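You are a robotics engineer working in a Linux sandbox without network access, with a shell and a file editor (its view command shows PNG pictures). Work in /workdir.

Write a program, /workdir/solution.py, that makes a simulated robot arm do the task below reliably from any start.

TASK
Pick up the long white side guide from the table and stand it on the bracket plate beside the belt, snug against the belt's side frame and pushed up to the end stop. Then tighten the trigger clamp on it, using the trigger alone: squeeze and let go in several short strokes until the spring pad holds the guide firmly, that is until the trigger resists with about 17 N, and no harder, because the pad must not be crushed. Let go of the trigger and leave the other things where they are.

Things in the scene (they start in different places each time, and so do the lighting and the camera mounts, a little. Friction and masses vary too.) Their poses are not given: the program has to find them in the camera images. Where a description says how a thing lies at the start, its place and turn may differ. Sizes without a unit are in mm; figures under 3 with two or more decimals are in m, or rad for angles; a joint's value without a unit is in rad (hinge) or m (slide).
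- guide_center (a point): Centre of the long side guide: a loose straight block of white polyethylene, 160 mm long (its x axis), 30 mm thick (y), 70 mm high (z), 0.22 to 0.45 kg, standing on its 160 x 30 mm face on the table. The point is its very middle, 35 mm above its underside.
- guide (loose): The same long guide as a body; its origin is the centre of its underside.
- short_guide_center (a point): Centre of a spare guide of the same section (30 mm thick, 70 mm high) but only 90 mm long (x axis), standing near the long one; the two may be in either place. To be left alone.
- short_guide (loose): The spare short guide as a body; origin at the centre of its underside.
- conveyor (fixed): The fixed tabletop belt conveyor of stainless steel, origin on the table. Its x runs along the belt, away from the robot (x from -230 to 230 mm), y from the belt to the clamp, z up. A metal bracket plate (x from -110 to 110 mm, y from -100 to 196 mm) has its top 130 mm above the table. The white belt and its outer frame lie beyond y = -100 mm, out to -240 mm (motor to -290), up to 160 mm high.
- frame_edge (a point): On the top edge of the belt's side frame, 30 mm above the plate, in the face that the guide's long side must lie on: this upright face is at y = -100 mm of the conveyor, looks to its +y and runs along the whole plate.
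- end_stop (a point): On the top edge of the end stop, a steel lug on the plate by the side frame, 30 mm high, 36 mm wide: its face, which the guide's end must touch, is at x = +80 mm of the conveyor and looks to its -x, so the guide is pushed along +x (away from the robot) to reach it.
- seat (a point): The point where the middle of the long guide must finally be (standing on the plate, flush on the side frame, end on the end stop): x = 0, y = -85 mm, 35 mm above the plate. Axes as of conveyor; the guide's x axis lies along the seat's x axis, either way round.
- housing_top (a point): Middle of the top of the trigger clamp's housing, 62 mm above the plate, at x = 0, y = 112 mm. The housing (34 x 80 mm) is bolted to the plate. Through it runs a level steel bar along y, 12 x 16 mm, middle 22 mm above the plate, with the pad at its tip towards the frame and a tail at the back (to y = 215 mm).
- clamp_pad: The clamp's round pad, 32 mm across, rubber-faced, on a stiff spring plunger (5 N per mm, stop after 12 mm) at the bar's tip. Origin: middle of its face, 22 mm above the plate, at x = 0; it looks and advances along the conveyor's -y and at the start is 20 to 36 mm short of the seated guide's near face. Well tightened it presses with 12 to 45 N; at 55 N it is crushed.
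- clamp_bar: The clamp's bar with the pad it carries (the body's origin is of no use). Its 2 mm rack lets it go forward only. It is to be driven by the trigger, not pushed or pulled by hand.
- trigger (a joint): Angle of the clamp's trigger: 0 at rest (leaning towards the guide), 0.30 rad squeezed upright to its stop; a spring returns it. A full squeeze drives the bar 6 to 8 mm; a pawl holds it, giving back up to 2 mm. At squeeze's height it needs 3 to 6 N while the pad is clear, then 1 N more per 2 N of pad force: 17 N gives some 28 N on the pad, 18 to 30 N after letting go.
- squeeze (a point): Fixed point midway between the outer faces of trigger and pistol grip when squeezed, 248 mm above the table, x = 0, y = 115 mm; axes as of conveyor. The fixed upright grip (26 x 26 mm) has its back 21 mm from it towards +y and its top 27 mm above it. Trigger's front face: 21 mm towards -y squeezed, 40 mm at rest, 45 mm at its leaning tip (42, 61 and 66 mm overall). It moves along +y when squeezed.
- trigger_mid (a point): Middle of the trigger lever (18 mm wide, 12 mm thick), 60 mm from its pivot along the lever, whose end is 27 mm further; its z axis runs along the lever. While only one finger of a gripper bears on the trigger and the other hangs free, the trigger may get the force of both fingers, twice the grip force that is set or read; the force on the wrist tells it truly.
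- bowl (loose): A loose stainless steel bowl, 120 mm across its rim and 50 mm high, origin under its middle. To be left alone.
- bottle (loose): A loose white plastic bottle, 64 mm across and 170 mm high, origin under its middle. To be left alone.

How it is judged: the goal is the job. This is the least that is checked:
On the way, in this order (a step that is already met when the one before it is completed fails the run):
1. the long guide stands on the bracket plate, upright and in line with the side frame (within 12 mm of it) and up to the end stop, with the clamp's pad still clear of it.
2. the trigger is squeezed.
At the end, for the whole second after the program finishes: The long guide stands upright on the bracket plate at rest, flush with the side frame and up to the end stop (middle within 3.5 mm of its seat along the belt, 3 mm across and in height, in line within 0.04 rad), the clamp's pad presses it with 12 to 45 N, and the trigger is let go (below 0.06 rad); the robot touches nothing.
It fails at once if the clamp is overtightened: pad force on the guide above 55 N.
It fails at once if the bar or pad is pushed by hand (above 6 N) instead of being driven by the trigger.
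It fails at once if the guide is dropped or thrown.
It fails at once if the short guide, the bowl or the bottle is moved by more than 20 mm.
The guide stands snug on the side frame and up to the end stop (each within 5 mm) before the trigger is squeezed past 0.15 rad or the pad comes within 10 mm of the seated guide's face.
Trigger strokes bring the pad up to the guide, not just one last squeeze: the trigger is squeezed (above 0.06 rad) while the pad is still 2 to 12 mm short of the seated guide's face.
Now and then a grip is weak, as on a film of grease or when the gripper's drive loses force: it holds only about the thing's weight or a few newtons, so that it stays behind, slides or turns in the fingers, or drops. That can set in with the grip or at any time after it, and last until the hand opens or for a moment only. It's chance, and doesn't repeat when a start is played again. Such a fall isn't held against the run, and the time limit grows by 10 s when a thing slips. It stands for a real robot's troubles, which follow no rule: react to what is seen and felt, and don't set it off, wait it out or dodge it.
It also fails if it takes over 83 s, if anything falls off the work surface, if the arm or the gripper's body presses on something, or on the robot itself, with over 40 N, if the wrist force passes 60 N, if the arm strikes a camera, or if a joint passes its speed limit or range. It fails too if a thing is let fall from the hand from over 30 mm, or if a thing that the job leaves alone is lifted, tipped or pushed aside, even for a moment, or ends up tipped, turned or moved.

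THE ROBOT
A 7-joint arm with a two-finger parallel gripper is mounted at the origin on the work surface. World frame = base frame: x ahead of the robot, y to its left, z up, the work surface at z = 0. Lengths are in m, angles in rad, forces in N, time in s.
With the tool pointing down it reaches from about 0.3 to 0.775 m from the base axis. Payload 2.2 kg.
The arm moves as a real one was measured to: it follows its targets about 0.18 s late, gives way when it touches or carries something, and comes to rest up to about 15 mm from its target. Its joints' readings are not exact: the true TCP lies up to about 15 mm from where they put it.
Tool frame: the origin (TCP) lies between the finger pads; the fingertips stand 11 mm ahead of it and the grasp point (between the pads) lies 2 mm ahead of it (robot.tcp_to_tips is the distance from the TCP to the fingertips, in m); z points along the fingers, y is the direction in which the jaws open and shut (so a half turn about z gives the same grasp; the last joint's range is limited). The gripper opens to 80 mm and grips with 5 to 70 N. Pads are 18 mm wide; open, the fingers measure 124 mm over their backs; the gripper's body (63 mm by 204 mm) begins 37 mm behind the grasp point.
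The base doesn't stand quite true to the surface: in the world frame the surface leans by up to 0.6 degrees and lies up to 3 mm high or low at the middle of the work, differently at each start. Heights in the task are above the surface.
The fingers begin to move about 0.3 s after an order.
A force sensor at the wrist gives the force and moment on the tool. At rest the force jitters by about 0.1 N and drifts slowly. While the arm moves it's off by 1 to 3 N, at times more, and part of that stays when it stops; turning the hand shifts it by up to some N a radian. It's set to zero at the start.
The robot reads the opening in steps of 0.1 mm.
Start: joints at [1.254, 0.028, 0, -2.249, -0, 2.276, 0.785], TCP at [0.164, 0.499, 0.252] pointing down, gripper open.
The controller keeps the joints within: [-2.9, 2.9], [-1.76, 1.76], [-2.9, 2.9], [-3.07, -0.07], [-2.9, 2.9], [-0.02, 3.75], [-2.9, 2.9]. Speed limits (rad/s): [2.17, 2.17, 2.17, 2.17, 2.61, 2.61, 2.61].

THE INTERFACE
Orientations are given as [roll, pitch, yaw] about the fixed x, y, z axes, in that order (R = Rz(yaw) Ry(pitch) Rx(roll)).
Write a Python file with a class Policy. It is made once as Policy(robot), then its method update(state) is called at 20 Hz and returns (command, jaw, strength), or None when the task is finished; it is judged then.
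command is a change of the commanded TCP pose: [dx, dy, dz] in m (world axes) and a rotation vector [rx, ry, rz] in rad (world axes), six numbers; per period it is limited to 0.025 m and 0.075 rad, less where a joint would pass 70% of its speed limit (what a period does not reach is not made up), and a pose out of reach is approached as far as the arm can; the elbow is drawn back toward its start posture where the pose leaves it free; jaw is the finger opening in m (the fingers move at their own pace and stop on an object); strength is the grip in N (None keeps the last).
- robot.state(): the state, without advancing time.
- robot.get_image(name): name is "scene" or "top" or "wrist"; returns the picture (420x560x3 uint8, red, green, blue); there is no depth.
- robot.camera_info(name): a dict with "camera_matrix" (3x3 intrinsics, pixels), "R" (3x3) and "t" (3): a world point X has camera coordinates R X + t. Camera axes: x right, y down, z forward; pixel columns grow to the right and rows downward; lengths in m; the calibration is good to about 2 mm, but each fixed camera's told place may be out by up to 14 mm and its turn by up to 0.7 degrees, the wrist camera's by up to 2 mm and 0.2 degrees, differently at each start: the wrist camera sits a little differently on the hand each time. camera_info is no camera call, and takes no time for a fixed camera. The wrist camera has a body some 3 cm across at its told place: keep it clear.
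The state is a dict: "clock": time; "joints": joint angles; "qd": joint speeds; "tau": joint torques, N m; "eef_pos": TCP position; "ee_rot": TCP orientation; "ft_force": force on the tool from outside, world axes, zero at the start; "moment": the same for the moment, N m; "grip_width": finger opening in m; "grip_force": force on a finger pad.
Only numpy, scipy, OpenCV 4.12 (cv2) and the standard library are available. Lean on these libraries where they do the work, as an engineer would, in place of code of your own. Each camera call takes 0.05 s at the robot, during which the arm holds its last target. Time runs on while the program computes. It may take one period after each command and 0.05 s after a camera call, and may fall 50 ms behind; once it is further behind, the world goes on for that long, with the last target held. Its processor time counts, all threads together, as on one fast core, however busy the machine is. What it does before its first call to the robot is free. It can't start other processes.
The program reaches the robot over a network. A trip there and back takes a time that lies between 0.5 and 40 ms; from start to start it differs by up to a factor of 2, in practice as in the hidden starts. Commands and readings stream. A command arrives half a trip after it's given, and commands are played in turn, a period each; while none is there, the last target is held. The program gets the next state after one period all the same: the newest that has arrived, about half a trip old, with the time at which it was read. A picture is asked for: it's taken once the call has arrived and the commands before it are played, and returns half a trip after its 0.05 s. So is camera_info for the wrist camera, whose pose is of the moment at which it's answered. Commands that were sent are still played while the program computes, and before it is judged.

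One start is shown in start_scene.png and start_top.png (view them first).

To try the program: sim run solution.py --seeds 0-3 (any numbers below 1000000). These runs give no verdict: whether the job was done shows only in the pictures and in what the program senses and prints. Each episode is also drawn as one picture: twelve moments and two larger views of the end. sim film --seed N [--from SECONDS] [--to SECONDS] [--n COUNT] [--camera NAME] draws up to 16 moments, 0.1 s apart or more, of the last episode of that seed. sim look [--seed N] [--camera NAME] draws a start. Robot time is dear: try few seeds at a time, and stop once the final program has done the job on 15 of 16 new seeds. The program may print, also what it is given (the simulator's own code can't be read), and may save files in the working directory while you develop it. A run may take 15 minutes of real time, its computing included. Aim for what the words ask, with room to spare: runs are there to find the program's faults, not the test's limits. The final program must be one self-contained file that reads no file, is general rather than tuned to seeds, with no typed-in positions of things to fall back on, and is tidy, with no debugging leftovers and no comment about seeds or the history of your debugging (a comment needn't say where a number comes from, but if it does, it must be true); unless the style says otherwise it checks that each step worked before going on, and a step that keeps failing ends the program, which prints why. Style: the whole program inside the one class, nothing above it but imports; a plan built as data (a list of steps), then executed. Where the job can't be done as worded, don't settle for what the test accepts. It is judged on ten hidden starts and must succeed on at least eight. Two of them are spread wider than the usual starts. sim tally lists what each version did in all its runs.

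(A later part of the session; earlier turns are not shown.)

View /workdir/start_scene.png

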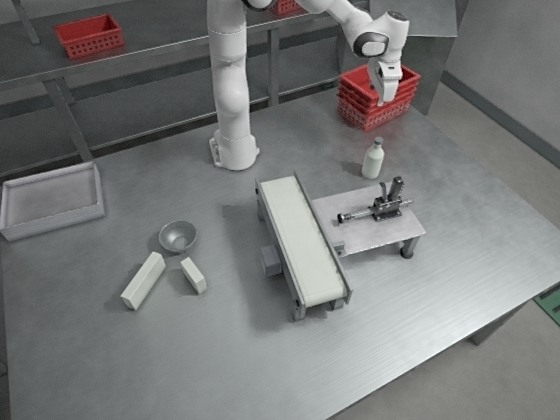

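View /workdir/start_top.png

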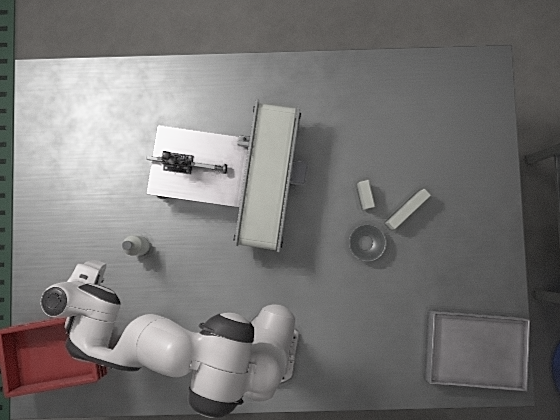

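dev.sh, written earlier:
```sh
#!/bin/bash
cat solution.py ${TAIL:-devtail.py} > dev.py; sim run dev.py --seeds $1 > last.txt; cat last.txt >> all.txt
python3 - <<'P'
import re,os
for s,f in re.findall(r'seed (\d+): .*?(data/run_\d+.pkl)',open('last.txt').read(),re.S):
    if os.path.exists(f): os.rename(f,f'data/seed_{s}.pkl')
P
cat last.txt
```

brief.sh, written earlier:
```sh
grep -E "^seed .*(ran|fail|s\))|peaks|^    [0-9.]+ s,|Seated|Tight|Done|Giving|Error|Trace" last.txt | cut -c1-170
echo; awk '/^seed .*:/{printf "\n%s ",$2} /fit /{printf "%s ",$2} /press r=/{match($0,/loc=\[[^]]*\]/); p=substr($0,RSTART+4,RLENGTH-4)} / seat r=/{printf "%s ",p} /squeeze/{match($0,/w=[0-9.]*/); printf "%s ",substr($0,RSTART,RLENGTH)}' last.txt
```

```bash
cd /workdir && cat -n solution.py | sed -n 1,420p
```

```bash
cd /workdir && cat -n solution.py | sed -n '421,$p'; cat t9.py; cat dev.sh brief.sh droptail.py
```

```text
     1	import itertools
     2	from collections import Counter, deque
     3	from types import SimpleNamespace
     4	
     5	import cv2
     6	import numpy as np
     7	from scipy.optimize import least_squares
     8	from scipy.spatial.transform import Rotation
     9	
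    10	
    11	class Policy:
    12	    """Seats the long guide on the conveyor's plate and tightens the trigger clamp on it.
    13	
    14	    Things are found by fitting their edges to pictures: roughly in the fixed cameras, then
    15	    exactly in the wrist camera, whose errors are the hand's own. Contacts are made by force.
    16	    A thing's pose is (x, y, z, yaw), at times followed by roll and pitch. The hand's pose is
    17	    (x, y, z, yaw, lean): pointing down, but for a lean about its x axis. Units: m, rad, N, s.
    18	    """
    19	
    20	    # (step, step to go on from when it fails). A step is a generator that yields once a period
    21	    # and returns None if it worked, or else the reason why not.
    22	    PLAN = [
    23	        ("survey", "survey"),
    24	        ("measure_conveyor", "measure_conveyor"),
    25	        ("find_lost_guide", "find_lost_guide"),
    26	        ("measure_guide", "find_lost_guide"),
    27	        ("make_room", "find_lost_guide"),
    28	        ("grasp", "find_lost_guide"),
    29	        ("carry", "find_lost_guide"),
    30	        ("seat", "inspect_seat"),
    31	        ("inspect_seat", "find_lost_guide"),
    32	        ("straddle_trigger", "straddle_trigger"),
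    33	        ("tighten", "straddle_trigger"),
    34	        ("withdraw", "withdraw"),
    35	    ]
    36	    TRIES = 3
    37	    DT = 0.05
    38	
    39	    # Sizes, and places in the conveyor's frame; extents are (x0, x1, y0, y1).
    40	    GUIDE = np.array([0.160, 0.030, 0.070])
    41	    SPARE = np.array([0.090, 0.030, 0.070])
    42	    BOWL_RADIUS, BOWL_HEIGHT = 0.060, 0.050
    43	    PLATE_Z, BELT_Z, FRAME_Z, MOTOR_Z = 0.130, 0.147, 0.160, 0.105
    44	    PLATE = (-0.110, 0.110, -0.100, 0.196)
    45	    BELT = (-0.232, 0.232, -0.242, -0.100)
    46	    MOTOR = (-0.007, 0.067, -0.290, -0.240)
    47	    BAR = (-0.016, 0.016, -0.045, 0.215)
    48	    CLAMP = (-0.017, 0.017, 0.066, 0.152)
    49	    SOLIDS = [(BELT, FRAME_Z), (PLATE, PLATE_Z), (MOTOR, MOTOR_Z), (BAR, 0.168), (CLAMP, 0.275)]
    50	    SEAT = np.array([0.0, -0.085, 0.130])
    51	    SQUEEZE_Z, GRIP_BACK_Y, SQUEEZED_WIDTH, RESTING_WIDTH = 0.248, 0.136, 0.042, 0.066
    52	    VIEWPOINT = np.array([0.028, 0.045, 0.415])
    53	
    54	    # Handling.
    55	    GRASP_Z = 0.054          # TCP above the guide's underside
    56	    MAX_OFFSET = 0.036       # furthest from its middle that the guide is carried
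    57	    CARRY_Z = 0.262          # TCP height at which the held guide clears the belt
    58	    HOLD_FORCE, DRAG_FORCE = 60.0, 20.0
    59	    STROKE_FORCE = 9.0       # harmless even if one finger alone gives the trigger twice this
    60	    TRIGGER_FORCE = 17.0
    61	    STROKE_OPENING = 0.076
    62	
    63	    # The arm: modified DH rows (a, d, alpha / 90 deg), and the lag of each joint due to friction.
    64	    LINKS = [(0, 0.333, 0), (0, 0, -1), (0, 0.316, 1), (0.0825, 0, 1),
    65	             (-0.0825, 0.384, -1), (0, 0, 1), (0.088, 0, 1)]
    66	    WRIST_TO_TCP, ARM_SPAN = 0.208, 0.705
    67	    STICTION = np.array([0.003, 0.006, 0.003, 0.007, 0.011, 0.010, 0.017])
    68	
    69	    # ------------------------------------------------------------------ running the plan
    70	
    71	    def __init__(self, robot):
    72	        self.robot = robot
    73	        self.forces = deque(maxlen=3)
    74	        self.read(robot.state())
    75	        self.goal = np.r_[self.pos, self.rot.as_euler("xyz")[2], 0]
    76	        self.trail = deque([self.goal.copy()] * 6, maxlen=6)
    77	        self.sent_pos, self.sent_rot = self.pos.copy(), self.rot
    78	        self.trim, self.slip = np.zeros(6), np.zeros(7)
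    79	        self.free = np.eye(3)        # projects on the directions held by position, not by force
    80	        self.jaw, self.strength = 0.08, 20.0
    81	        self.zero = np.zeros(3)
    82	        self.guide = None            # None whenever it is not known where the guide stands
    83	        self.last_seen = None
    84	        self.script = self.execute()
    85	
    86	    def update(self, state):
    87	        self.read(state)
    88	        try:
    89	            next(self.script)
    90	        except StopIteration:
    91	            return None
    92	        return self.servo(), self.jaw, self.strength
    93	
    94	    def execute(self):
    95	        names = [name for name, _ in self.PLAN]
    96	        failures, index = Counter(), 0
    97	        while index < len(self.PLAN):
    98	            name, fallback = self.PLAN[index]
    99	            trouble = yield from getattr(self, name)()
   100	            self.regain_position()
   101	            if trouble is None:
   102	                index += 1
   103	                continue
   104	            failures[name] += 1
   105	            print(f"{self.clock:.1f} s, {name}: {trouble}")
   106	            if failures[name] >= self.TRIES:
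   107	                print(f"Giving up: {name} keeps failing.")
   108	                return
   109	            index = names.index(fallback)
   110	        print(f"Done at {self.clock:.1f} s.")
   111	
   112	    # ------------------------------------------------------------------ the steps
   113	
   114	    def survey(self):
   115	        """Find the conveyor, both guides and the bowl in the fixed cameras."""
   116	        yield
   117	        top, scene = self.look("top"), self.look("scene")
   118	        outline = (self.rectangle(*self.PLATE, self.PLATE_Z)[1:]
   119	                   + self.rectangle(-0.222, 0.222, -0.228, -0.112, self.BELT_Z)
   120	                   + self.rectangle(-0.030, 0.030, 0.067, 0.157, self.PLATE_Z))
   121	        pose = self.scan(top, outline, np.arange(-0.8, 0.81, 0.04), 1)[0]
   122	        score, self.conveyor = self.search(top, outline, pose, 0.004, 0.001, 0.03, 0.005)
   123	        if score < 0.4:
   124	            return "no conveyor in the top picture"
   125	        _, in_scene = self.search(scene, outline, self.conveyor, 0.045, 0.003, 0.03, 0.015)
   126	        scene.P = scene.P @ self.frame(in_scene) @ np.linalg.inv(self.frame(self.conveyor))
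   127	
   128	        rim = [(self.BOWL_RADIUS * np.cos(a), self.BOWL_RADIUS * np.sin(a), self.BOWL_HEIGHT)
   129	               for a in np.linspace(0, 2 * np.pi, 21)]
   130	        top, scene = self.without_conveyor(top), self.without_conveyor(scene)
   131	        self.bowl = self.scan(top, list(zip(rim, rim[1:])), [0], 1)[0]
   132	        pairs = [(a + b, long, short) for (a, long), (b, short) in itertools.product(
   133	                     self.find_blocks(self.GUIDE, top, scene), self.find_blocks(self.SPARE, top, scene))
   134	                 if self.gap(self.footprint(short, self.SPARE), long, self.extent(self.GUIDE), 1) > -0.004]
   135	        if not pairs:
   136	            return "the two guides are not in the pictures"
   137	        _, self.guide, self.spare = max(pairs, key=lambda pair: pair[0])
   138	
   139	    def measure_conveyor(self):
   140	        """Fit the plate and clamp in the wrist camera and carry the correction over to the rest."""
   141	        yield from self.go_to_viewpoint()
   142	        rough = self.level(self.conveyor)
   143	        share, self.conveyor = self.fit_conveyor(self.look("wrist"), rough)
   144	        shift = (self.level(self.conveyor) - rough) * [1, 1, 1, 0]
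   145	        self.guide, self.spare, self.bowl = self.guide + shift, self.spare + shift, self.bowl + shift
   146	        if share < 0.68:
   147	            return f"only {share:.0%} of the plate's edges fit"
   148	
   149	    def find_lost_guide(self):
   150	        """If the guide has slipped, look for it on table, belt and plate round where it was lost."""
   151	        if self.guide is not None:
   152	            return None
   153	        self.jaw = 0.08
   154	        above = self.hand_at(np.r_[self.last_seen[:2], self.conveyor[2] + 0.40, self.conveyor[3]])
   155	        above[:2] += 0.04 * self.axes()[:2, 0]
   156	        yield from self.travel(above)
   157	        yield from self.settle(0.01)
   158	        share, pose = self.spot_guide(self.look("wrist"))
   159	        if share < 0.62:
   160	            self.last_seen = self.last_seen - 0.06 * self.axes()[:, 1]
   161	            return "no upright guide is to be seen (one that has toppled cannot be stood up by this program)"
   162	        self.guide = pose
   163	
   164	    def measure_guide(self):
   165	        """Fit the guide, and the spare if it stands close by, from right above."""
   166	        yaw = self.choose_grasp().yaw
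   167	        yield from self.travel(self.hand_at(np.r_[self.guide[:3] + [0.003 * np.cos(yaw), 0.003 * np.sin(yaw), 0.23], yaw]))
   168	        yield from self.settle(0.012)
   169	        view, rough = self.look("wrist"), self.guide
   170	        on_table = self.support_at(rough) == 0
   171	        if on_table:
   172	            view = self.without_conveyor(view)
   173	        share, self.guide = self.fit_block(view, self.GUIDE, rough, 0.036 if on_table else 0.012, not on_table)
   174	        if share < 0.55:
   175	            return self.lose_guide(f"only {share:.0%} of the guide's edges fit", rough)
   176	        if on_table and np.linalg.norm((self.spare - rough)[:2]) < 0.13:
   177	            expected = np.r_[self.spare[:2] + (self.guide - rough)[:2], self.guide[2], self.spare[3]]
   178	            share, pose = self.fit_block(view, self.SPARE, expected, 0.03, known_height=True)
   179	            self.spare = pose if share > 0.7 else expected
   180	
   181	    def make_room(self):
   182	        """If the guide can neither be lifted nor held near its middle where it stands, drag it out."""
   183	        hold = self.choose_grasp()
   184	        if self.is_free(self.guide, hold):
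   185	            return None
   186	        goal = self.choose_drag(hold)
   187	        if goal is None:
   188	            return "there is no room to drag the guide into the open"
   189	        trouble = yield from self.grasp(self.DRAG_FORCE)
   190	        if trouble:
   191	            return trouble
   192	        start, way = self.pos.copy(), np.r_[goal[:3] - self.guide[:3], 0, 0]
   193	        skew = max(0, self.width - self.GUIDE[1]) / 0.022      # of a guide that stays upright in leaning fingers
   194	        way[4] = np.clip(self.goal[4], -skew, skew) - self.goal[4]
   195	        yield from self.move([self.goal + way], speed=0.08, stop=self.bumped(15))
   196	        yield from self.settle(0.006, timeout=0.5)
   197	        self.guide[:2] += (self.pos - start)[:2]
   198	        yield from self.let_go()
   199	        trouble = yield from self.measure_guide()
   200	        return trouble or (None if self.is_free(self.guide, self.choose_grasp()) else "the guide is still hemmed in")
   201	
   202	    def grasp(self, force=HOLD_FORCE):
   203	        """Take the guide by its top and check that it is between the pads."""
   204	        self.hold = self.choose_grasp()
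   205	        if self.hold.room < -0.002:
   206	            return "the hand has no room at the guide"
   207	        target = self.hand_on(self.guide, self.hold)
   208	        self.jaw, self.strength = self.hold.opening, force
   209	        roomy = self.hold.room > 0.02 and not self.hold.lean
   210	        near = self.backed(target, 0.042)
   211	        path = [near] if roomy else [self.backed(target, 0.15), near]
   212	        blocked = yield from self.move(path, speed=0.3 if roomy else 0.15, stop=self.bumped(12))
   213	        if not blocked:
   214	            yield from self.settle(0.002)
   215	            blocked = yield from self.move([target], speed=0.07, stop=self.bumped(6))
   216	        if blocked:
   217	            yield from self.move([self.backed(self.goal, 0.12)])
   218	            return "the hand met something on the way down"
   219	        yield from self.settle(0.003, timeout=0.6)
   220	        self.jaw = 0.0
   221	        yield from self.wait_for_fingers()
   222	        if not self.holding():
   223	            yield from self.let_go()
   224	            return self.lose_guide("the fingers did not close on the guide", self.guide)
   225	
   226	    def carry(self):
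   227	        """Bring the guide over the gap between the side frame and the pad."""
   228	        hover = self.hand_over(self.SEAT + [self.hold.offset - 0.023, 0.013, self.GRASP_Z])
   229	        if np.linalg.norm((hover - self.goal)[:4] * [1, 1, 1, 0.1]) < 0.03:
   230	            path = [hover + [0, 0, 0.008, 0, 0]]
   231	        else:
   232	            high = hover + [0, 0, self.CARRY_Z - self.PLATE_Z - self.GRASP_Z, 0, 0]
   233	            path = [self.backed(self.goal, high[2] - self.goal[2]), high, hover + [0, 0, 0.052, 0, 0]]
   234	        home, bumped = self.goal.copy(), self.bumped(16)
   235	        over_home = lambda: np.linalg.norm((self.goal - home)[:2]) < 0.02
   236	        weak = lambda: self.grip_force < self.HOLD_FORCE / 4 and over_home()
   237	        stopped = yield from self.move(path, stop=lambda: bumped() or weak() or not self.holding())
   238	        if not stopped:
   239	            yield from self.settle(0.002)
   240	        if not self.holding():
   241	            return self.lose_guide("the guide slipped out of the hand", self.pos)
   242	        if stopped:
   243	            reason = "the grip gave way" if weak() else "the guide hit something"
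   244	            if not over_home():
   245	                yield from self.move([self.backed(self.goal, 0.03), self.backed(home, 0.24)])
   246	            yield from self.move([home], speed=0.12, stop=self.bumped(7))
   247	            yield from self.let_go()
   248	            return f"{reason}, so the guide was put back"
   249	
   250	    def seat(self):
   251	        """Put the guide down, slide it to the side frame and on to the end stop, and let go."""
   252	        standing = self.SEAT + [self.hold.offset, 0, self.GRASP_Z]
   253	        low = self.goal.copy()
   254	        low[2] = self.hand_over(standing)[2] + 0.003
   255	        self.tare()
   256	        yield from self.move([low], speed=0.05, stop=lambda: self.felt()[2] > 4)
   257	        trouble = None
   258	        for name, axis, push, slack in [("plate", 2, {2: -5}, 0.010),
   259	                                        ("side frame", 1, {2: -4, 1: -7}, 0.012),
   260	                                        ("end stop", 0, {2: -4, 1: -4, 0: 9}, 0.019)]:
   261	            beyond = lambda: np.sign(push[axis]) * (self.local()[axis] - standing[axis])
   262	            met = yield from self.press(push, axis, lambda: beyond() > slack or not self.holding())
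   263	            if not met or beyond() < (-0.026 if axis == 2 else -slack):
   264	                trouble = f"the guide did not come to rest on the {name}"
   265	                break
   266	        yield from self.let_go()
   267	        return trouble
   268	
   269	    def inspect_seat(self):
   270	        """Check in the wrist camera that the guide stands at its seat."""
   271	        self.jaw = 0.08
   272	        yield from self.go_to_viewpoint()
   273	        view, edges = self.look("wrist"), self.plate_edges(seated=True)
   274	        share, pose = self.refine(view, edges, self.conveyor)
   275	        if share > 0.6:
   276	            self.conveyor = pose
   277	        seat = self.on_conveyor(self.SEAT)
   278	        share, self.guide = self.fit_block(view, self.GUIDE, seat, 0.024, known_height=True)
   279	        if share < 0.6:
   280	            return self.lose_guide("the guide is not to be seen near its seat", seat)
   281	        along, across, _ = self.local(self.guide[:3]) - self.SEAT
   282	        turn = self.wrap(self.guide[3] - self.conveyor[3])
   283	        report = f"the guide is {along * 1000:.1f} mm along, {across * 1000:.1f} mm across and {turn:.3f} rad from its seat"
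   284	        if abs(along) > 0.003 or not -0.005 < across < 0.0035 or abs(turn) > 0.03:
   285	            return report
   286	        print(f"Seated: {report}.")
   287	
   288	    def straddle_trigger(self):
   289	        """Measure the clamp from close above, then lower the open fingers round trigger and pistol grip."""
   290	        self.jaw, self.strength = 0.08, self.STROKE_FORCE
   291	        self.back = self.GRIP_BACK_Y
   292	        middle = np.array([0, self.back - self.RESTING_WIDTH / 2, self.SQUEEZE_Z])
   293	        yield from self.move([self.hand_over(middle + [0, 0, 0.065])])
   294	        yield from self.settle(0.004)
   295	        view, edges = self.look("wrist"), self.clamp_edges()
   296	        _, pose = self.search(view, edges, self.conveyor, 0.012, 0.001, 0, 1, (-0.003, 0, 0.003))
   297	        share, pose = self.refine(view, edges, pose, (4, 2), (0.003, 0.01, 0.01))
   298	        if share > 0.6:
   299	            self.conveyor = pose
   300	        for shift in 0.001, 0.005, -0.003:
   301	            yield from self.move([self.hand_over(middle + [0, shift, 0.048])])
   302	            yield from self.settle(0.002)
   303	            if not (yield from self.move([self.hand_over(middle + [0, shift, 0])], speed=0.05, stop=self.bumped(5))):
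   304	                self.back += shift
   305	                yield from self.settle(0.003, timeout=0.5)
   306	                return None
   307	        return "a finger keeps meeting the clamp on the way down"
   308	
   309	    def tighten(self):
   310	        """Stroke the trigger until it stands against TRIGGER_FORCE short of its stop."""
   311	        stop_width = self.SQUEEZED_WIDTH
   312	        for stroke in range(1, 15):
   313	            yield from self.stroke(self.SQUEEZED_WIDTH - 0.003)
   314	            if stroke == 1 and abs(self.width - stop_width) < 0.002:
   315	                stop_width = self.width
   316	            if self.width > stop_width + 0.0008:
   317	                yield from self.squeeze()
   318	            width, force = self.width, self.trigger_force()
   319	            if stroke == 1 and abs(self.felt()[1]) < self.grip_force:
   320	                self.back = self.local()[1] + width / 2
   321	            yield from self.stroke(self.STROKE_OPENING)
   322	            if width < self.SQUEEZED_WIDTH - 0.002:
   323	                return "the fingers missed the trigger"
   324	            if width > stop_width + 0.0015 and force > self.TRIGGER_FORCE - 1:
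   325	                print(f"Tight: the trigger stands against {force:.1f} N on stroke {stroke}.")
   326	                return None
   327	        return "the trigger never became firm"
   328	
   329	    def withdraw(self):
   330	        """Lift the open hand off the clamp."""
   331	        self.jaw = 0.08
   332	        yield from self.settle(0.003, timeout=0.6)
   333	        yield from self.move([self.backed(self.goal, 0.08)], speed=0.12)
   334	        yield from self.settle(0.01)
   335	        if self.local()[2] < self.SQUEEZE_Z + 0.05:
   336	            return "the hand is not clear of the clamp"
   337	
   338	    # ------------------------------------------------------------------ parts of steps
   339	
   340	    def lose_guide(self, reason, place):
   341	        self.guide, self.last_seen = None, place[:3].copy()
   342	        return reason
   343	
   344	    def go_to_viewpoint(self):
   345	        yield from self.travel(self.hand_over(self.VIEWPOINT))
   346	        yield from self.settle(0.012)
   347	
   348	    def travel(self, target):
   349	        """Move with an empty hand, keeping above the belt, and above the clamp on its side of the belt."""
   350	        floor = lambda p: self.conveyor[2] + (0.32 if self.local(p[:3])[1] > -0.06 else 0.20)
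   351	        path, needed = [target], max(floor(self.goal), floor(target))
   352	        if self.goal[2] < needed:
   353	            path.insert(0, np.r_[self.goal[:2], needed, self.goal[3:]])
   354	        yield from self.move(path, speed=0.4, overlap=0.3)
   355	
   356	    def let_go(self):
   357	        """Take the load off the arm, open the fingers and draw them back."""
   358	        self.regain_position()
   359	        yield from self.wait(0.2)
   360	        self.jaw = self.hold.opening
   361	        yield from self.wait_for_fingers()
   362	        yield from self.move([self.backed(self.goal, 0.05)], speed=0.15)
   363	
   364	    def stroke(self, opening):
   365	        """Run the fingers to an opening while the hand keeps the rear finger at the pistol grip."""
   366	        self.regain_position()
   367	        self.strength = self.STROKE_FORCE
   368	        closing = opening < self.width
   369	        ramp = np.linspace(self.width, opening, 11 if closing else 8)[1:]
   370	        widths = deque(maxlen=4)
   371	        for tick in range(40):
   372	            self.jaw = ramp[min(tick, len(ramp) - 1)]
   373	            coming = ramp[np.clip(tick - 3, 0, len(ramp) - 1)]
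   374	            if closing:
   375	                y = self.back - max(coming, self.width - 0.010, self.SQUEEZED_WIDTH) / 2
   376	            else:
   377	                y = self.back - coming / 2 + 0.003 * min(1, tick / len(ramp))
   378	            self.goal += np.clip(self.hand_over([0, y, self.SQUEEZE_Z]) - self.goal, -0.003, 0.003)
   379	            yield
   380	            widths.append(self.width)
   381	            if tick > len(ramp) + 3 and (np.ptp(widths) < 0.0003 if closing else self.width > opening - 0.004):
   382	                break
   383	        if not closing:
   384	            self.tare()
   385	
   386	    def squeeze(self):
   387	        """Raise the force on the trigger while the hand yields, so that both fingers share the load."""
   388	        self.free = np.zeros((3, 3))
   389	        self.jaw = 0.03
   390	        widths = deque(maxlen=7)
   391	        for _ in range(70):
   392	            felt = self.felt()
   393	            self.goal[:3] += self.axes() @ np.clip(felt * [0.00004, 0.0001, 0.00002], -0.0006, 0.0006)
   394	            lacking = self.TRIGGER_FORCE + 0.3 - self.trigger_force()
   395	            self.strength = np.clip(self.strength + min(0.35 * lacking, 0.6), 5, self.TRIGGER_FORCE + 3)
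   396	            yield
   397	            widths.append(self.width)
   398	            steady = len(widths) == widths.maxlen and np.ptp(widths) < 0.00025
   399	            if steady and abs(lacking) < 0.4:
   400	                return
   401	
   402	    def trigger_force(self):
   403	        """The fingers share twice the grip force; the wrist feels the difference between them."""
   404	        return self.grip_force - self.felt()[1] / 2
   405	
   406	    def holding(self):
   407	        return -0.003 < self.width - self.GUIDE[1] < 0.003 + 0.03 * abs(self.goal[4])
   408	
   409	    # ------------------------------------------------------------------ choosing a grasp
   410	
   411	    def hand_on(self, guide, hold):
   412	        shift = [hold.offset * np.cos(hold.yaw), hold.offset * np.sin(hold.yaw), self.GRASP_Z]
   413	        return np.r_[guide[:3] + shift, hold.yaw, hold.lean]
   414	
   415	    def hand_shape(self, opening):
   416	        """Points on the fingers, the body and the camera, in a frame at the TCP with z up."""
   417	        edges = []
   418	        for z, thickness in (-0.011, 0.013), (0.016, 0.018), (0.035, 0.022):
   419	            edges += self.rectangle(-0.011, 0.011, -opening / 2 - thickness, opening / 2 + thickness, z)
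   420	        for z in np.arange(0.035, 0.126, 0.015):
```

```text
   421	            edges += self.rectangle(-0.032, 0.032, -0.102, 0.102, z)
   422	        for z in 0.064, 0.085, 0.105:
   423	            edges += self.rectangle(0.032, 0.087, -0.028, 0.008, z)
   424	        return self.sample(edges, 0.016)[0]
   425	
   426	    def choose_grasp(self, guide=None):
   427	        """The most central and upright grasp that leaves the hand room."""
   428	        guide = self.guide if guide is None else guide
   429	        bearing = np.arctan2(guide[1], guide[0])
   430	        yaws = [a for a in self.wrap(guide[3]) + np.pi * np.arange(-1, 2) if -1.9 < a - bearing < 3.3]
   431	        holds = []
   432	        for yaw, offset, lean, narrow in itertools.product(
   433	                yaws, np.arange(-6, 7) * 0.011, (0, 0.2, -0.2, 0.35, -0.35, 0.5, -0.5), (0, 0.008)):
   434	            cost = (abs(offset) + 0.1 * (abs(offset) > self.MAX_OFFSET or lean != 0) + 0.2 * abs(lean)
   435	                    + 2 * narrow + 0.008 * abs(yaw - self.conveyor[3]))
   436	            holds.append(SimpleNamespace(cost=cost, yaw=yaw, offset=offset, lean=lean,
   437	                                         opening=round(0.050 + 0.025 * abs(lean) - narrow, 3)))
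   438	        shapes, best = {}, None
   439	        for hold in sorted(holds, key=lambda h: h.cost):
   440	            if best and hold.cost > best.cost:
   441	                break
   442	            if hold.opening not in shapes:
   443	                shapes[hold.opening] = self.hand_shape(hold.opening)
   444	            hold.room = self.room(self.apply(self.frame(np.r_[self.hand_on(guide, hold), 0]), shapes[hold.opening]))
   445	            hold.cost += 5 * max(0, 0.016 - hold.room) + 30 * max(0, 0.006 - hold.room)
   446	            if best is None or hold.cost < best.cost:
   447	                best = hold
   448	        return best
   449	
   450	    def is_free(self, guide, hold):
   451	        """Whether the guide can be lifted straight up with this grasp."""
   452	        clear = self.support_at(guide) > 0 or self.gap_to_conveyor(self.footprint(guide, self.GUIDE)) > 0.006
   453	        return clear and abs(hold.offset) <= self.MAX_OFFSET and not hold.lean
   454	
   455	    def choose_drag(self, hold):
   456	        """The nearest place on the table from which the guide can be lifted, and to which the way is open."""
   457	        outline = self.footprint(self.guide, self.GUIDE) + [0, 0, 0.03]
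   458	        hand = self.apply(self.frame(np.r_[self.hand_on(self.guide, hold), 0]), self.hand_shape(0.03))
   459	        for distance, angle in itertools.product(np.arange(0.03, 0.16, 0.02), np.array([0, 4, 1, -1, 3, -3, 2, -2]) * np.pi / 4):
   460	            way = distance * np.array([np.cos(hold.yaw + angle), np.sin(hold.yaw + angle), 0])
   461	            goal = self.guide + np.r_[way, 0]
   462	            if self.gap_to_conveyor(self.footprint(goal, self.GUIDE)) < 0.02:
   463	                continue
   464	            swept = lambda points: np.vstack([points + u * way for u in np.linspace(0.2, 1, 5)])
   465	            if (self.room(swept(hand)) >= min(hold.room, 0.012) and self.gap_to_loose(swept(outline)) > 0.012
   466	                    and self.gap(swept(outline), self.level(self.conveyor), self.MOTOR, self.MOTOR_Z) > 0.005
   467	                    and self.is_free(goal, self.choose_grasp(goal))):
   468	                return goal
   469	        return None
   470	
   471	    def room(self, points):
   472	        return min(self.gap_to_conveyor(points), self.gap_to_loose(points))
   473	
   474	    def gap_to_conveyor(self, points):
   475	        pose = self.level(self.conveyor)
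   476	        return min(self.gap(points, pose, extent, top) for extent, top in self.SOLIDS)
   477	
   478	    def gap_to_loose(self, points):
   479	        to_bowl = np.maximum(np.linalg.norm(points[:, :2] - self.bowl[:2], axis=1) - self.BOWL_RADIUS,
   480	                             points[:, 2] - self.bowl[2] - self.BOWL_HEIGHT).min()
   481	        return min(to_bowl, self.gap(points, self.spare, self.extent(self.SPARE), self.SPARE[2]))
   482	
   483	    def support_at(self, pose):
   484	        """Height of what lies under a pose: the belt, the plate or the table."""
   485	        x, y, _ = self.local(pose[:3])
   486	        for (x0, x1, y0, y1), height in (self.BELT, self.BELT_Z), (self.PLATE, self.PLATE_Z):
   487	            if x0 < x < x1 and y0 < y < y1 and pose[2] - self.conveyor[2] > self.PLATE_Z / 2:
   488	                return height
   489	        return 0
   490	
   491	    @staticmethod
   492	    def gap(points, pose, extent, top):
   493	        """Least signed distance from points to an upright box at a pose."""
   494	        c, s = np.cos(pose[3]), np.sin(pose[3])
   495	        p = (points[:, :2] - pose[:2]) @ np.array([[c, -s], [s, c]])
   496	        out = np.c_[np.maximum(extent[::2] - p, p - extent[1::2]), points[:, 2] - pose[2] - top]
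   497	        return (np.linalg.norm(np.maximum(out, 0), axis=1) + np.minimum(out.max(1), 0)).min()
   498	
   499	    @staticmethod
   500	    def extent(size):
   501	        return -size[0] / 2, size[0] / 2, -size[1] / 2, size[1] / 2
   502	
   503	    def footprint(self, pose, size):
   504	        return self.apply(self.frame(pose), self.sample(self.rectangle(*self.extent(size), 0), 0.005)[0])
   505	
   506	    # ------------------------------------------------------------------ frames
   507	
   508	    @staticmethod
   509	    def frame(pose):
   510	        T = np.eye(4)
   511	        roll, pitch = pose[4:6] if len(pose) > 4 else (0, 0)
   512	        T[:3, :3] = Rotation.from_euler("xyz", [roll, pitch, pose[3]]).as_matrix()
   513	        T[:3, 3] = pose[:3]
   514	        return T
   515	
   516	    @staticmethod
   517	    def apply(T, points):
   518	        return np.asarray(points) @ T[:3, :3].T + T[:3, 3]
   519	
   520	    @staticmethod
   521	    def wrap(yaw):
   522	        """The same line's direction within a quarter turn of zero."""
   523	        return (yaw + np.pi / 2) % np.pi - np.pi / 2
   524	
   525	    def level(self, conveyor):
   526	        """The untilted conveyor pose that has its plate in the same place."""
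   527	        up = [0, 0, self.PLATE_Z]
   528	        return np.r_[self.apply(self.frame(conveyor), up) - up, conveyor[3]]
   529	
   530	    def on_conveyor(self, point):
   531	        return np.r_[self.apply(self.frame(self.conveyor), point), self.conveyor[3]]
   532	
   533	    def local(self, point=None):
   534	        """A point (the TCP if none is given) in the conveyor's frame."""
   535	        return self.apply(np.linalg.inv(self.frame(self.conveyor)), self.pos if point is None else point)
   536	
   537	    def hand_over(self, point):
   538	        return self.hand_at(self.on_conveyor(point))
   539	
   540	    @staticmethod
   541	    def hand_at(pose):
   542	        return np.r_[pose[:4], 0]
   543	
   544	    def backed(self, hand, distance):
   545	        """A hand pose drawn back along the fingers."""
   546	        return hand - np.r_[self.attitude(hand).apply([0, 0, distance]), 0, 0]
   547	
   548	    @staticmethod
   549	    def attitude(hand):
   550	        return Rotation.from_euler("xyz", [np.pi + hand[4], 0, hand[3]])
   551	
   552	    def axes(self):
   553	        return self.frame(self.conveyor[:4])[:3, :3]
   554	
   555	    # ------------------------------------------------------------------ moving and feeling
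   556	
   557	    def read(self, state):
   558	        self.clock, self.joints, self.joint_speeds = state["clock"], state["joints"], state["qd"]
   559	        self.pos = np.array(state["eef_pos"])
   560	        self.rot = Rotation.from_euler("xyz", state["ee_rot"])
   561	        self.width, self.grip_force = state["grip_width"], state["grip_force"]
   562	        self.forces.append(np.array(state["ft_force"]))
   563	
   564	    def jacobian(self):
   565	        T, columns = np.eye(4), []
   566	        for (a, d, twist), q in zip(self.LINKS, self.joints):
   567	            ca, sa, c, s = 1 - abs(twist), twist, np.cos(q), np.sin(q)
   568	            T = T @ np.array([[c, -s, 0, a], [s * ca, c * ca, -sa, -d * sa], [s * sa, c * sa, ca, d * ca], [0, 0, 0, 1]])
   569	            columns.append(np.r_[np.cross(T[:3, 2], self.pos - T[:3, 3]), T[:3, 2]])
   570	        return np.array(columns).T
   571	
   572	    def servo(self):
   573	        """The command that follows the goal, with joint friction fed forward and the rest trimmed out."""
   574	        due = np.mean(list(self.trail)[:5], axis=0)      # where the lagging arm should be by now
   575	        error = np.r_[self.free @ (due[:3] - self.pos), (self.attitude(due) * self.rot.inv()).as_rotvec()]
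   576	        change = np.r_[(self.goal - self.trail[-1])[:3],
   577	                       (self.attitude(self.goal) * self.attitude(self.trail[-1]).inv()).as_rotvec()]
   578	        calm = np.exp(-np.linalg.norm((self.goal - self.trail[0]) * [1, 1, 1, 0.2, 0.2]) / 0.02)
   579	        self.trail.append(self.goal.copy())
   580	        if calm > 0.9 and np.linalg.norm(error[:3]) > 0.04 and np.abs(self.joint_speeds).max() < 0.05:
   581	            self.sent_pos, self.sent_rot = self.pos.copy(), self.rot      # commands were cut short: count from here
   582	        J = self.jacobian()
   583	        drive = np.linalg.pinv(J) @ (change + 0.07 * calm * error)
   584	        self.slip = np.clip(self.slip + drive / (0.4 * self.STICTION), -1, 1)
   585	        limit = np.repeat([0.005, 0.02], 3)
   586	        self.trim = np.clip(self.trim + 0.08 * calm * np.clip(error, -limit, limit), -3 * limit, 3 * limit)
   587	        extra = self.trim + J @ (self.STICTION * self.slip)
   588	        step = self.goal[:3] + extra[:3] - self.sent_pos
   589	        turn = (Rotation.from_rotvec(extra[3:]) * self.attitude(self.goal) * self.sent_rot.inv()).as_rotvec()
   590	        step *= 0.024 / max(np.linalg.norm(step), 0.024)
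   591	        turn *= 0.072 / max(np.linalg.norm(turn), 0.072)
   592	        self.sent_pos, self.sent_rot = self.sent_pos + step, Rotation.from_rotvec(turn) * self.sent_rot
   593	        return np.r_[step, turn]
   594	
   595	    def within_reach(self, hand):
   596	        """The hand pose, drawn towards the base as far as needed to keep the elbow bent."""
   597	        wrist = self.backed(hand, self.WRIST_TO_TCP)[:3]
   598	        radius, (_, shoulder, _), (offset, _, _) = np.linalg.norm(wrist[:2]), self.LINKS[0], self.LINKS[6]
   599	        excess = radius - offset - np.sqrt(self.ARM_SPAN ** 2 - (wrist[2] - shoulder) ** 2)
   600	        return hand - np.r_[max(excess, 0) * wrist[:2] / radius, 0, 0, 0]
   601	
   602	    def move(self, path, speed=0.3, overlap=0.2, stop=None):
   603	        """Glide through hand poses, each leg starting shortly before the last ends. True if stopped early."""
   604	        start = self.goal.copy()
   605	        legs = np.diff([start, *map(self.within_reach, path)], axis=0)
   606	        lengths, turns = np.linalg.norm(legs[:, :3], axis=1), np.linalg.norm(legs[:, 3:], axis=1)
   607	        spans = np.max([1.5 * lengths / speed, 1.5 * turns / 1.2, np.sqrt(6 * lengths / 1.2)], axis=0) + self.DT
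   608	        begins = np.r_[0, np.cumsum(spans[:-1] - overlap * np.minimum(spans[:-1], spans[1:]))]
   609	        for t in np.arange(self.DT, begins[-1] + spans[-1] + self.DT, self.DT):
   610	            u = np.clip((t - begins) / spans, 0, 1)
   611	            self.goal = start + (u * u * (3 - 2 * u)) @ legs
   612	            yield
   613	            if stop and stop():
   614	                self.goal = self.trail[2].copy()
   615	                return True
   616	        return False
   617	
   618	    def settle(self, tolerance, timeout=1.3):
   619	        """Wait until the hand is at rest at its goal; height may be out by more."""
   620	        for tick in range(round(timeout / self.DT)):
   621	            yield
   622	            still = np.linalg.norm(self.jacobian()[:3] @ self.joint_speeds) < 0.010
   623	            if tick > 2 and still and np.linalg.norm((self.goal[:3] - self.pos) * [1, 1, 0.4]) < tolerance:
   624	                return
   625	
   626	    def wait(self, seconds):
   627	        yield from range(round(seconds / self.DT))
   628	
   629	    def wait_for_fingers(self):
   630	        widths = deque(maxlen=4)
   631	        for tick in range(40):
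   632	            yield
   633	            widths.append(self.width)
   634	            if tick > 10 and np.ptp(widths) < 0.0003:
   635	                return
   636	
   637	    def tare(self):
   638	        self.zero = np.mean(self.forces, axis=0)
   639	
   640	    def felt(self):
   641	        """Force on the tool since the last tare, along the conveyor's axes."""
   642	        return (np.mean(self.forces, axis=0) - self.zero) @ self.axes()
   643	
   644	    def bumped(self, limit):
   645	        self.tare()
   646	        return lambda: np.linalg.norm(self.felt()) > limit
   647	
   648	    def press(self, push, axis, give_up):
   649	        """Push with forces {conveyor axis: N} until the hand stands against the one along axis."""
   650	        held = self.axes()[:, list(push)]
   651	        self.free = np.eye(3) - held @ held.T
   652	        wanted, places = np.array(list(push.values())), deque(maxlen=5)
   653	        for _ in range(100):
   654	            felt = self.felt()
   655	            self.goal[:3] += held @ np.clip(0.00018 * (wanted + felt[list(push)]), -0.001, 0.001)
   656	            yield
   657	            places.append(self.local()[axis])
   658	            if give_up():
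   659	                return False
   660	            if len(places) == places.maxlen and np.ptp(places) < 0.0004 and -felt[axis] / push[axis] > 0.8:
   661	                return True
   662	        return False
   663	
   664	    def regain_position(self):
   665	        """Leave force control: where the hand is becomes the goal."""
   666	        slack = np.r_[(np.eye(3) - self.free) @ (self.pos - self.goal[:3]), 0, 0]
   667	        self.goal = self.goal + slack
   668	        self.free = np.eye(3)
   669	
   670	    # ------------------------------------------------------------------ seeing
   671	
   672	    def look(self, camera):
   673	        image, info = self.robot.get_image(camera), self.robot.camera_info(camera)
   674	        R, t = np.array(info["R"]), np.array(info["t"])
   675	        log = np.log(image.astype(np.float32) + 12)
   676	        return SimpleNamespace(log=log, eye=-R.T @ t, P=np.array(info["camera_matrix"]) @ np.c_[R, t],
   677	                               field=self.edge_field(log, 1.5 if camera == "wrist" else 0.8),
   678	                               hidden=np.zeros(image.shape[:2], np.float32))
   679	
   680	    @staticmethod
   681	    def edge_field(log, blur, contrast=0.016):
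   682	        """Per pixel (cos, sin) of twice the edge normal's angle, fading where contrast is low."""
< truncated lines 263-337 >
...., 2:]
   758	
   759	    def normals(self, view, points, directions):
   760	        d = self.project(view, points + 1e-3 * directions) - self.project(view, points)
   761	        return d[:, ::-1] * [-1, 1] / np.linalg.norm(d, axis=1, keepdims=True)
   762	
   763	    @staticmethod
   764	    def lookup(image, pixels):
   765	        return cv2.remap(image, pixels.astype(np.float32), None, cv2.INTER_LINEAR)
   766	
   767	    def scan(self, view, edges, yaws, count, z=0.0, centre=(0.5, -0.1), reach=(0.35, 0.65), contrast=0.016):
   768	        """The best few poses of a set of level edges in an area, by default the one before the arm."""
   769	        cell, corner = 0.003, np.subtract(centre[:2], reach)
   770	        nx, ny = (np.multiply(reach, [2, 2]) / cell).astype(int)
   771	        edges = np.array(edges, float)
   772	        margin = int(np.linalg.norm(edges[..., :2], axis=-1).max() / cell) + 2
   773	        x0, y0 = corner - margin * cell
   774	        fields = {}
   775	        for height in np.unique(edges[..., 2]):
   776	            H = view.P @ np.array([[cell, 0, x0], [0, cell, y0], [0, 0, z + height], [0, 0, 1]])
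   777	            flat, hidden = (cv2.warpPerspective(a, H, (nx + 2 * margin, ny + 2 * margin), borderValue=1,
   778	                                                flags=cv2.INTER_LINEAR | cv2.WARP_INVERSE_MAP)
   779	                            for a in (view.log, view.hidden))
   780	            fields[height] = self.edge_field(flat, 0.9, contrast) * (1 - cv2.dilate(hidden, np.ones((3, 3))))[..., None]
   781	        best, best_yaw = np.zeros((ny, nx), np.float32), np.zeros((ny, nx))
   782	        points, _, ids = self.sample(edges, 3.5 * cell)
   783	        for yaw in yaws:
   784	            cells = np.rint(self.apply(self.frame([0, 0, 0, yaw]), points)[:, :2] / cell).astype(int) + margin
   785	            score = np.zeros_like(best)
   786	            for k, (p, q) in enumerate(edges):
   787	                angle = 2 * (yaw + np.arctan2(q[1] - p[1], q[0] - p[0]))
   788	                support = cv2.transform(fields[p[2]], -np.array([[np.cos(angle), np.sin(angle)]]))
   789	                for i, j in cells[ids == k]:
   790	                    score += support[j:j + ny, i:i + nx]
   791	            best_yaw[score > best] = yaw
   792	            best = np.maximum(best, score)
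   793	        rows, columns = np.nonzero(best == cv2.dilate(best, np.ones((7, 7))))
   794	        return [np.r_[corner + cell * np.array([columns[k], rows[k]]), z, best_yaw[rows[k], columns[k]]]
   795	                for k in np.argsort(-best[rows, columns])[:count]]
   796	
   797	    def search(self, view, edges, pose, span, step, turn, turn_step, heights=(0,)):
   798	        """Grid search round a pose. Returns the mean edge support and the best pose."""
   799	        points, directions, _ = self.sample(edges, 0.008)
   800	        grid = lambda reach, pitch: pitch * np.arange(-round(reach / pitch), round(reach / pitch) + 1)
   801	        shifts = np.array(list(itertools.product(grid(span, step), grid(span, step), heights)))
   802	        moved = (shifts @ view.P[:, :3].T).astype(np.float32)
   803	        field = np.dstack([view.field, view.hidden])
   804	        best = (-np.inf, pose)
   805	        for yaw in pose[3] + grid(turn, turn_step):
   806	            T = self.frame(np.r_[pose[:3], yaw, pose[4:]])
   807	            world = self.apply(T, points)
   808	            nx, ny = self.normals(view, world, directions @ T[:3, :3].T).T
   809	            weights = np.c_[nx * nx - ny * ny, 2 * nx * ny, np.full(len(nx), 0.4)]    # hidden points count as fair
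   810	            h = (world @ view.P[:, :3].T + view.P[:, 3]).astype(np.float32) + moved[:, None]
   811	            found = cv2.remap(field, h[..., 0] / h[..., 2], h[..., 1] / h[..., 2], cv2.INTER_LINEAR)
   812	            score = found.reshape(len(shifts), -1) @ weights.ravel().astype(np.float32) / len(points)
   813	            if score.max() > best[0]:
   814	                best = (score.max(), np.r_[pose[:3] + shifts[score.argmax()], yaw, pose[4:]])
   815	        return best
   816	
   817	    def refine(self, view, edges, pose, reach=(6, 3, 2), sigma=(0.02, 0.02, 0.02)):
   818	        """Fit a pose to the nearest edges, keeping height, roll and pitch within about sigma.
   819	
   820	        Returns the share of the points that fit, and the pose.
   821	        """
   822	        points, directions, ids = self.sample(edges, 0.003)
   823	        pose = np.r_[pose, 0, 0][:6]
   824	        prior = pose[[2, 4, 5]]
   825	        smooth = cv2.GaussianBlur(view.log, (0, 0), 0.8)
   826	        for radius in reach:
   827	            T = self.frame(pose)
   828	            world = self.apply(T, points)
   829	            pixels, normals = self.project(view, world), self.normals(view, world, directions @ T[:3, :3].T)
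   830	            seen = ((pixels > radius + 2) & (pixels < np.array(smooth.shape[1::-1]) - radius - 3)).all(1)
   831	            seen &= self.lookup(view.hidden, pixels[None])[0] < 0.5
   832	            s = np.arange(-radius - 1, radius + 1.01, 0.25)
   833	            profile = self.lookup(smooth, pixels[:, None] + s[:, None] * normals[:, None])
   834	            slope, s = profile[:, 6:] - profile[:, :-6], s[3:-3]
   835	            for k in np.unique(ids):
   836	                slope[ids == k] = cv2.blur(slope[ids == k], (1, 3))
   837	            strength = np.linalg.norm(slope, axis=2) * np.exp(-0.5 * (s / (1.2 * radius)) ** 2)
   838	            offset, peak = s[strength.argmax(1)], strength.max(1)
   839	            good = seen & (peak > 0.025) & (abs(offset) < radius + 0.1)
   840	            if good.sum() < 20:
   841	                return 0.0, pose
   842	            found, weight = (pixels + offset[:, None] * normals)[good], np.sqrt(np.minimum(peak[good] / 0.15, 1))
   843	
   844	            def misfit(p):
   845	                return np.sum((self.project(view, self.apply(self.frame(p), points[good])) - found) * normals[good], axis=1)
   846	
   847	            def residuals(p):
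   848	                return np.r_[weight * misfit(p), np.repeat(0.2 * (p[[2, 4, 5]] - prior) / sigma, 100)]
   849	
   850	            pose = least_squares(residuals, pose, x_scale=[1, 1, 1, 10, 10, 10], loss="cauchy", f_scale=0.7, max_nfev=15).x
   851	        return np.sum(abs(misfit(pose)) < 1.2) / seen.sum(), pose
   852	
   853	    def shade(self, view, size, pose):
   854	        """Mean log brightness of a block's top."""
   855	        line = np.linspace([-0.4, 0, 1], [0.4, 0, 1], 12) * size
   856	        return np.median(self.lookup(view.log, self.project(view, self.apply(self.frame(pose), line))[None]))
   857	
   858	    def find_blocks(self, size, top, scene):
   859	        """Scored candidates for a white block standing on the table."""
   860	        white = self.shade(top, np.array([0.4, 0, self.BELT_Z]), self.on_conveyor([0, -0.17, 0]))
   861	        candidates = []
   862	        for pose in self.scan(top, self.rectangle(*self.extent(size), size[2]), np.arange(0, np.pi, 0.07), 12):
   863	            a, pose = self.search(top, self.block_edges(top, size, pose), pose, 0.004, 0.002, 0.04, 0.02)
   864	            b, _ = self.search(scene, self.block_edges(scene, size, pose), pose, 0.012, 0.003, 0.03, 0.03)
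   865	            candidates.append((a + b - max(0, abs(self.shade(top, size, pose) - white) - 0.15), pose))
   866	        return candidates
   867	
   868	    def spot_guide(self, view):
   869	        """The best fit of an upright guide on the table, the plate or the belt, near where it was last seen."""
   870	        top = self.rectangle(*self.extent(self.GUIDE), self.GUIDE[2])
   871	        face = self.GUIDE * list(itertools.product(np.linspace(-0.42, 0.42, 30), (-0.25, 0, 0.25), [1]))
   872	        fits = [(0.0, None)]
   873	        for support, seen in (0, self.without_conveyor(view)), (self.PLATE_Z, view), (self.BELT_Z, view):
   874	            z, poses = self.level(self.conveyor)[2] + support, []
   875	            for pose in self.scan(seen, top, np.arange(0, np.pi, 0.05), 150, z, self.last_seen, 0.24, contrast=0.006):
   876	                pixels = self.project(view, self.apply(self.frame(pose), face))
   877	                plain = np.linalg.norm(self.lookup(view.field, pixels[None])[0], axis=1).mean() < 0.12
   878	                if plain and self.support_at(pose) == support:
   879	                    poses.append(pose)
   880	            fits += [self.fit_block(seen, self.GUIDE, pose, 0.006, known_height=support > 0) for pose in poses[:3]]
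   881	        return max(fits, key=lambda fit: fit[0])
   882	
   883	    def fit(self, view, edges, starts, span, step, turn, sigma):
   884	        """Search round each start, refine the best few, and keep the one that most edge points agree with."""
   885	        found = sorted((self.search(view, edges(p), p, span, step, turn, 0.015) for p in starts), key=lambda f: -f[0])
   886	        fits = [self.refine(view, edges(p), p, (5, 3, 2), sigma) for _, p in found[:4]]
   887	        return max(fits, key=lambda f: f[0] + self.search(view, edges(f[1]), f[1], 0, 1, 0, 1)[0])
   888	
   889	    def fit_conveyor(self, view, rough):
   890	        edges = self.plate_edges(seated=False)
   891	        _, rough = self.search(view, edges, rough, 0.051, 0.003, 0.045, 0.015, np.arange(-0.010, 0.026, 0.007))
   892	        plate = np.array([0, 0, self.PLATE_Z])
   893	        starts = []
   894	        for dz, roll, pitch in itertools.product((-0.008, -0.004, 0, 0.004, 0.008), (-0.015, 0, 0.015), (-0.025, 0, 0.025)):
   895	            start = np.r_[0, 0, 0, rough[3], roll, pitch]
   896	            start[:3] = rough[:3] + plate + [0, 0, dz] - self.apply(self.frame(start), plate)
   897	            starts.append(start)
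   898	        return self.fit(view, lambda _: edges, starts, 0.006, 0.001, 0.015, (0.02, 0.015, 0.02))
   899	
   900	    def fit_block(self, view, size, pose, span, known_height=False):
   901	        """Exact pose of an upright block, and the share of its edges that fit."""
   902	        if known_height:
   903	            tilt = Rotation.from_euler("z", self.conveyor[3] - pose[3]).apply([*self.conveyor[4:], 0])
   904	            starts, sigma = [np.r_[pose[:4], tilt[:2]]], (0.0003, 0.001, 0.001)
   905	        else:
   906	            floor = self.level(self.conveyor)[2] + self.support_at(pose)
   907	            starts = [np.r_[pose[:2], floor + dz, pose[3], 0, 0] for dz in (-0.010, -0.006, -0.002, 0.002, 0.006)]
   908	            sigma = (0.01, 0.01, 0.01)
   909	        share, pose = self.fit(view, lambda p: self.block_edges(view, size, p), starts, span, 0.002, 0.06, sigma)
   910	        up = [0, 0, 0 if known_height else size[2]]
   911	        return share, np.r_[self.apply(self.frame(pose), up) - up, pose[3]]
exec(open('t7.py').read().split('for s in sys')[0])
T=[]
for x in sys.argv[1].split(','):
    s,i=x.split(':');d=load(s);i=int(i);c.conveyor=d['fits'][0][2];v=view(d,i);c.last_seen=v.eye-[.11,0,0];t=time.time()
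    fb=c.fit_block;L=[]
    def spy(*a,**k): r=fb(*a,**k);L.append((round(float(r[0]),2),round(float(r[1][2]),2)));return r
    c.fit_block=spy;sh,p=c.spot_guide(v);del c.fit_block
    print(x,round(time.time()-t,2),round(sh,2),L)
    d['fits']=[(i,np.array(c.block_edges(v,c.GUIDE,p)),p)] if p is not None else [];T.append(tile(d,i,1))
while len(T)%4:T.append(T[0]*0)
cv2.imwrite('m.png',np.vstack([np.hstack(T[i:i+4]) for i in range(0,len(T),4)])[...,::-1])
#!/bin/bash
cat solution.py ${TAIL:-devtail.py} > dev.py; sim run dev.py --seeds $1 > last.txt; cat last.txt >> all.txt
python3 - <<'P'
import re,os
for s,f in re.findall(r'seed (\d+): .*?(data/run_\d+.pkl)',open('last.txt').read(),re.S):
    if os.path.exists(f): os.rename(f,f'data/seed_{s}.pkl')
P
cat last.txt
grep -E "^seed .*(ran|fail|s\))|peaks|^    [0-9.]+ s,|Seated|Tight|Done|Giving|Error|Trace" last.txt | cut -c1-170
echo; awk '/^seed .*:/{printf "\n%s ",$2} /fit /{printf "%s ",$2} /press r=/{match($0,/loc=\[[^]]*\]/); p=substr($0,RSTART+4,RLENGTH-4)} / seat r=/{printf "%s ",p} /squeeze/{match($0,/w=[0-9.]*/); printf "%s ",substr($0,RSTART,RLENGTH)}' last.txt

np.set_printoptions(suppress=True)
import pickle,time,os
_Base=Policy
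class _Spy:
    def __init__(s,r,shots): s.r=r;s.shots=shots;s.state=r.state
    def get_image(s,n): s.im=s.r.get_image(n);return s.im
    def camera_info(s,n):
        ci=s.r.camera_info(n);s.shots.append((n,s.im,ci,s.r.state()['clock']));return ci
class Policy(_Base):
    def __init__(s,robot):
        s.log=[];s.shots=[];s.fits=[];s.phase='';s.file='data/run_%d.pkl'%(time.time()*1e6);print(s.file)
        for n in [p[0] for p in s.PLAN]+['recover_guide','drag_clear','stroke','squeeze','press','let_go']:
            if hasattr(s,n): setattr(s,n,s.wrapstep(n,getattr(s,n)))
        super().__init__(_Spy(robot,s.shots))
    def wrapstep(s,n,f):
        def g(*a,**k):
            s.phase=n;t=s.clock
            r=yield from f(*a,**k)
            loc=s.local()*1000 if hasattr(s,'conveyor') else 0
            if n not in('stroke','survey','let_go') and not(n in('find_lost_guide','make_room') and s.clock==t): print(f'  {t:5.1f}-{s.clock:5.1f} {n} r={r} loc={np.round(loc,1)} err={np.round((s.pos-s.goal[:3])*1000,1)} F={np.round(s.felt(),1)} w={s.width*1000:.1f} g={s.grip_force:.1f}')
            if n=='withdraw':
                yield from s.move([s.hand_over([.014,-.04,.30])]); yield from s.settle(.01); s.look('wrist')
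            return r
        return g
    def fit(s,view,edges,*a,**k):
        s.q=1;r=super().fit(view,edges,*a,**k);s.q=0;s.note(edges(r[1]),r);return r
    def note(s,edges,r): s.fits.append((len(s.shots)-1,np.array(edges),r[1]));print('    fit %.2f'%r[0],' '.join('%.4f'%x for x in r[1]))
    q=0
    def refine(s,view,edges,pose,*a,**k):
        r=super().refine(view,edges,pose,*a,**k)
        if not s.q: s.note(edges,r)
        return r
    def update(s,st):
        try: r=super().update(st)
        except Exception: s.save();raise
        s.log.append((st,s.goal.copy(),s.phase,s.jaw,s.strength,s.trim.copy(),s.slip.copy(),s.sent_pos.copy(),s.zero.copy()))
        if r is None or (st['clock']>82 and len(s.log)%20==0): s.save()
        return r
    def save(s): pickle.dump(dict(log=s.log,shots=s.shots,fits=s.fits,conv=getattr(s,'conveyor',None)),open(s.file,'wb'))
_Dev=Policy
class Policy(_Dev):
    t0=None;dropped=False
    def update(s,st):
        r=super().update(st)
        if s.phase=='carry' and s.t0 is None:
            s.t0=s.clock;s.delay=[0.4,0.9,1.5,2.0,2.5,3.2][int(abs(s.guide[0])*1e6)%6];print('    drop planned',s.delay)
        if r is not None and s.t0 is not None and s.delay<s.clock-s.t0<s.delay+.16:
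            if not s.dropped: print('    %.1f s, injected drop at'%s.clock,np.round(s.local()*1000));s.dropped=True
            return r[0],0.0325,r[2]
        return r
```

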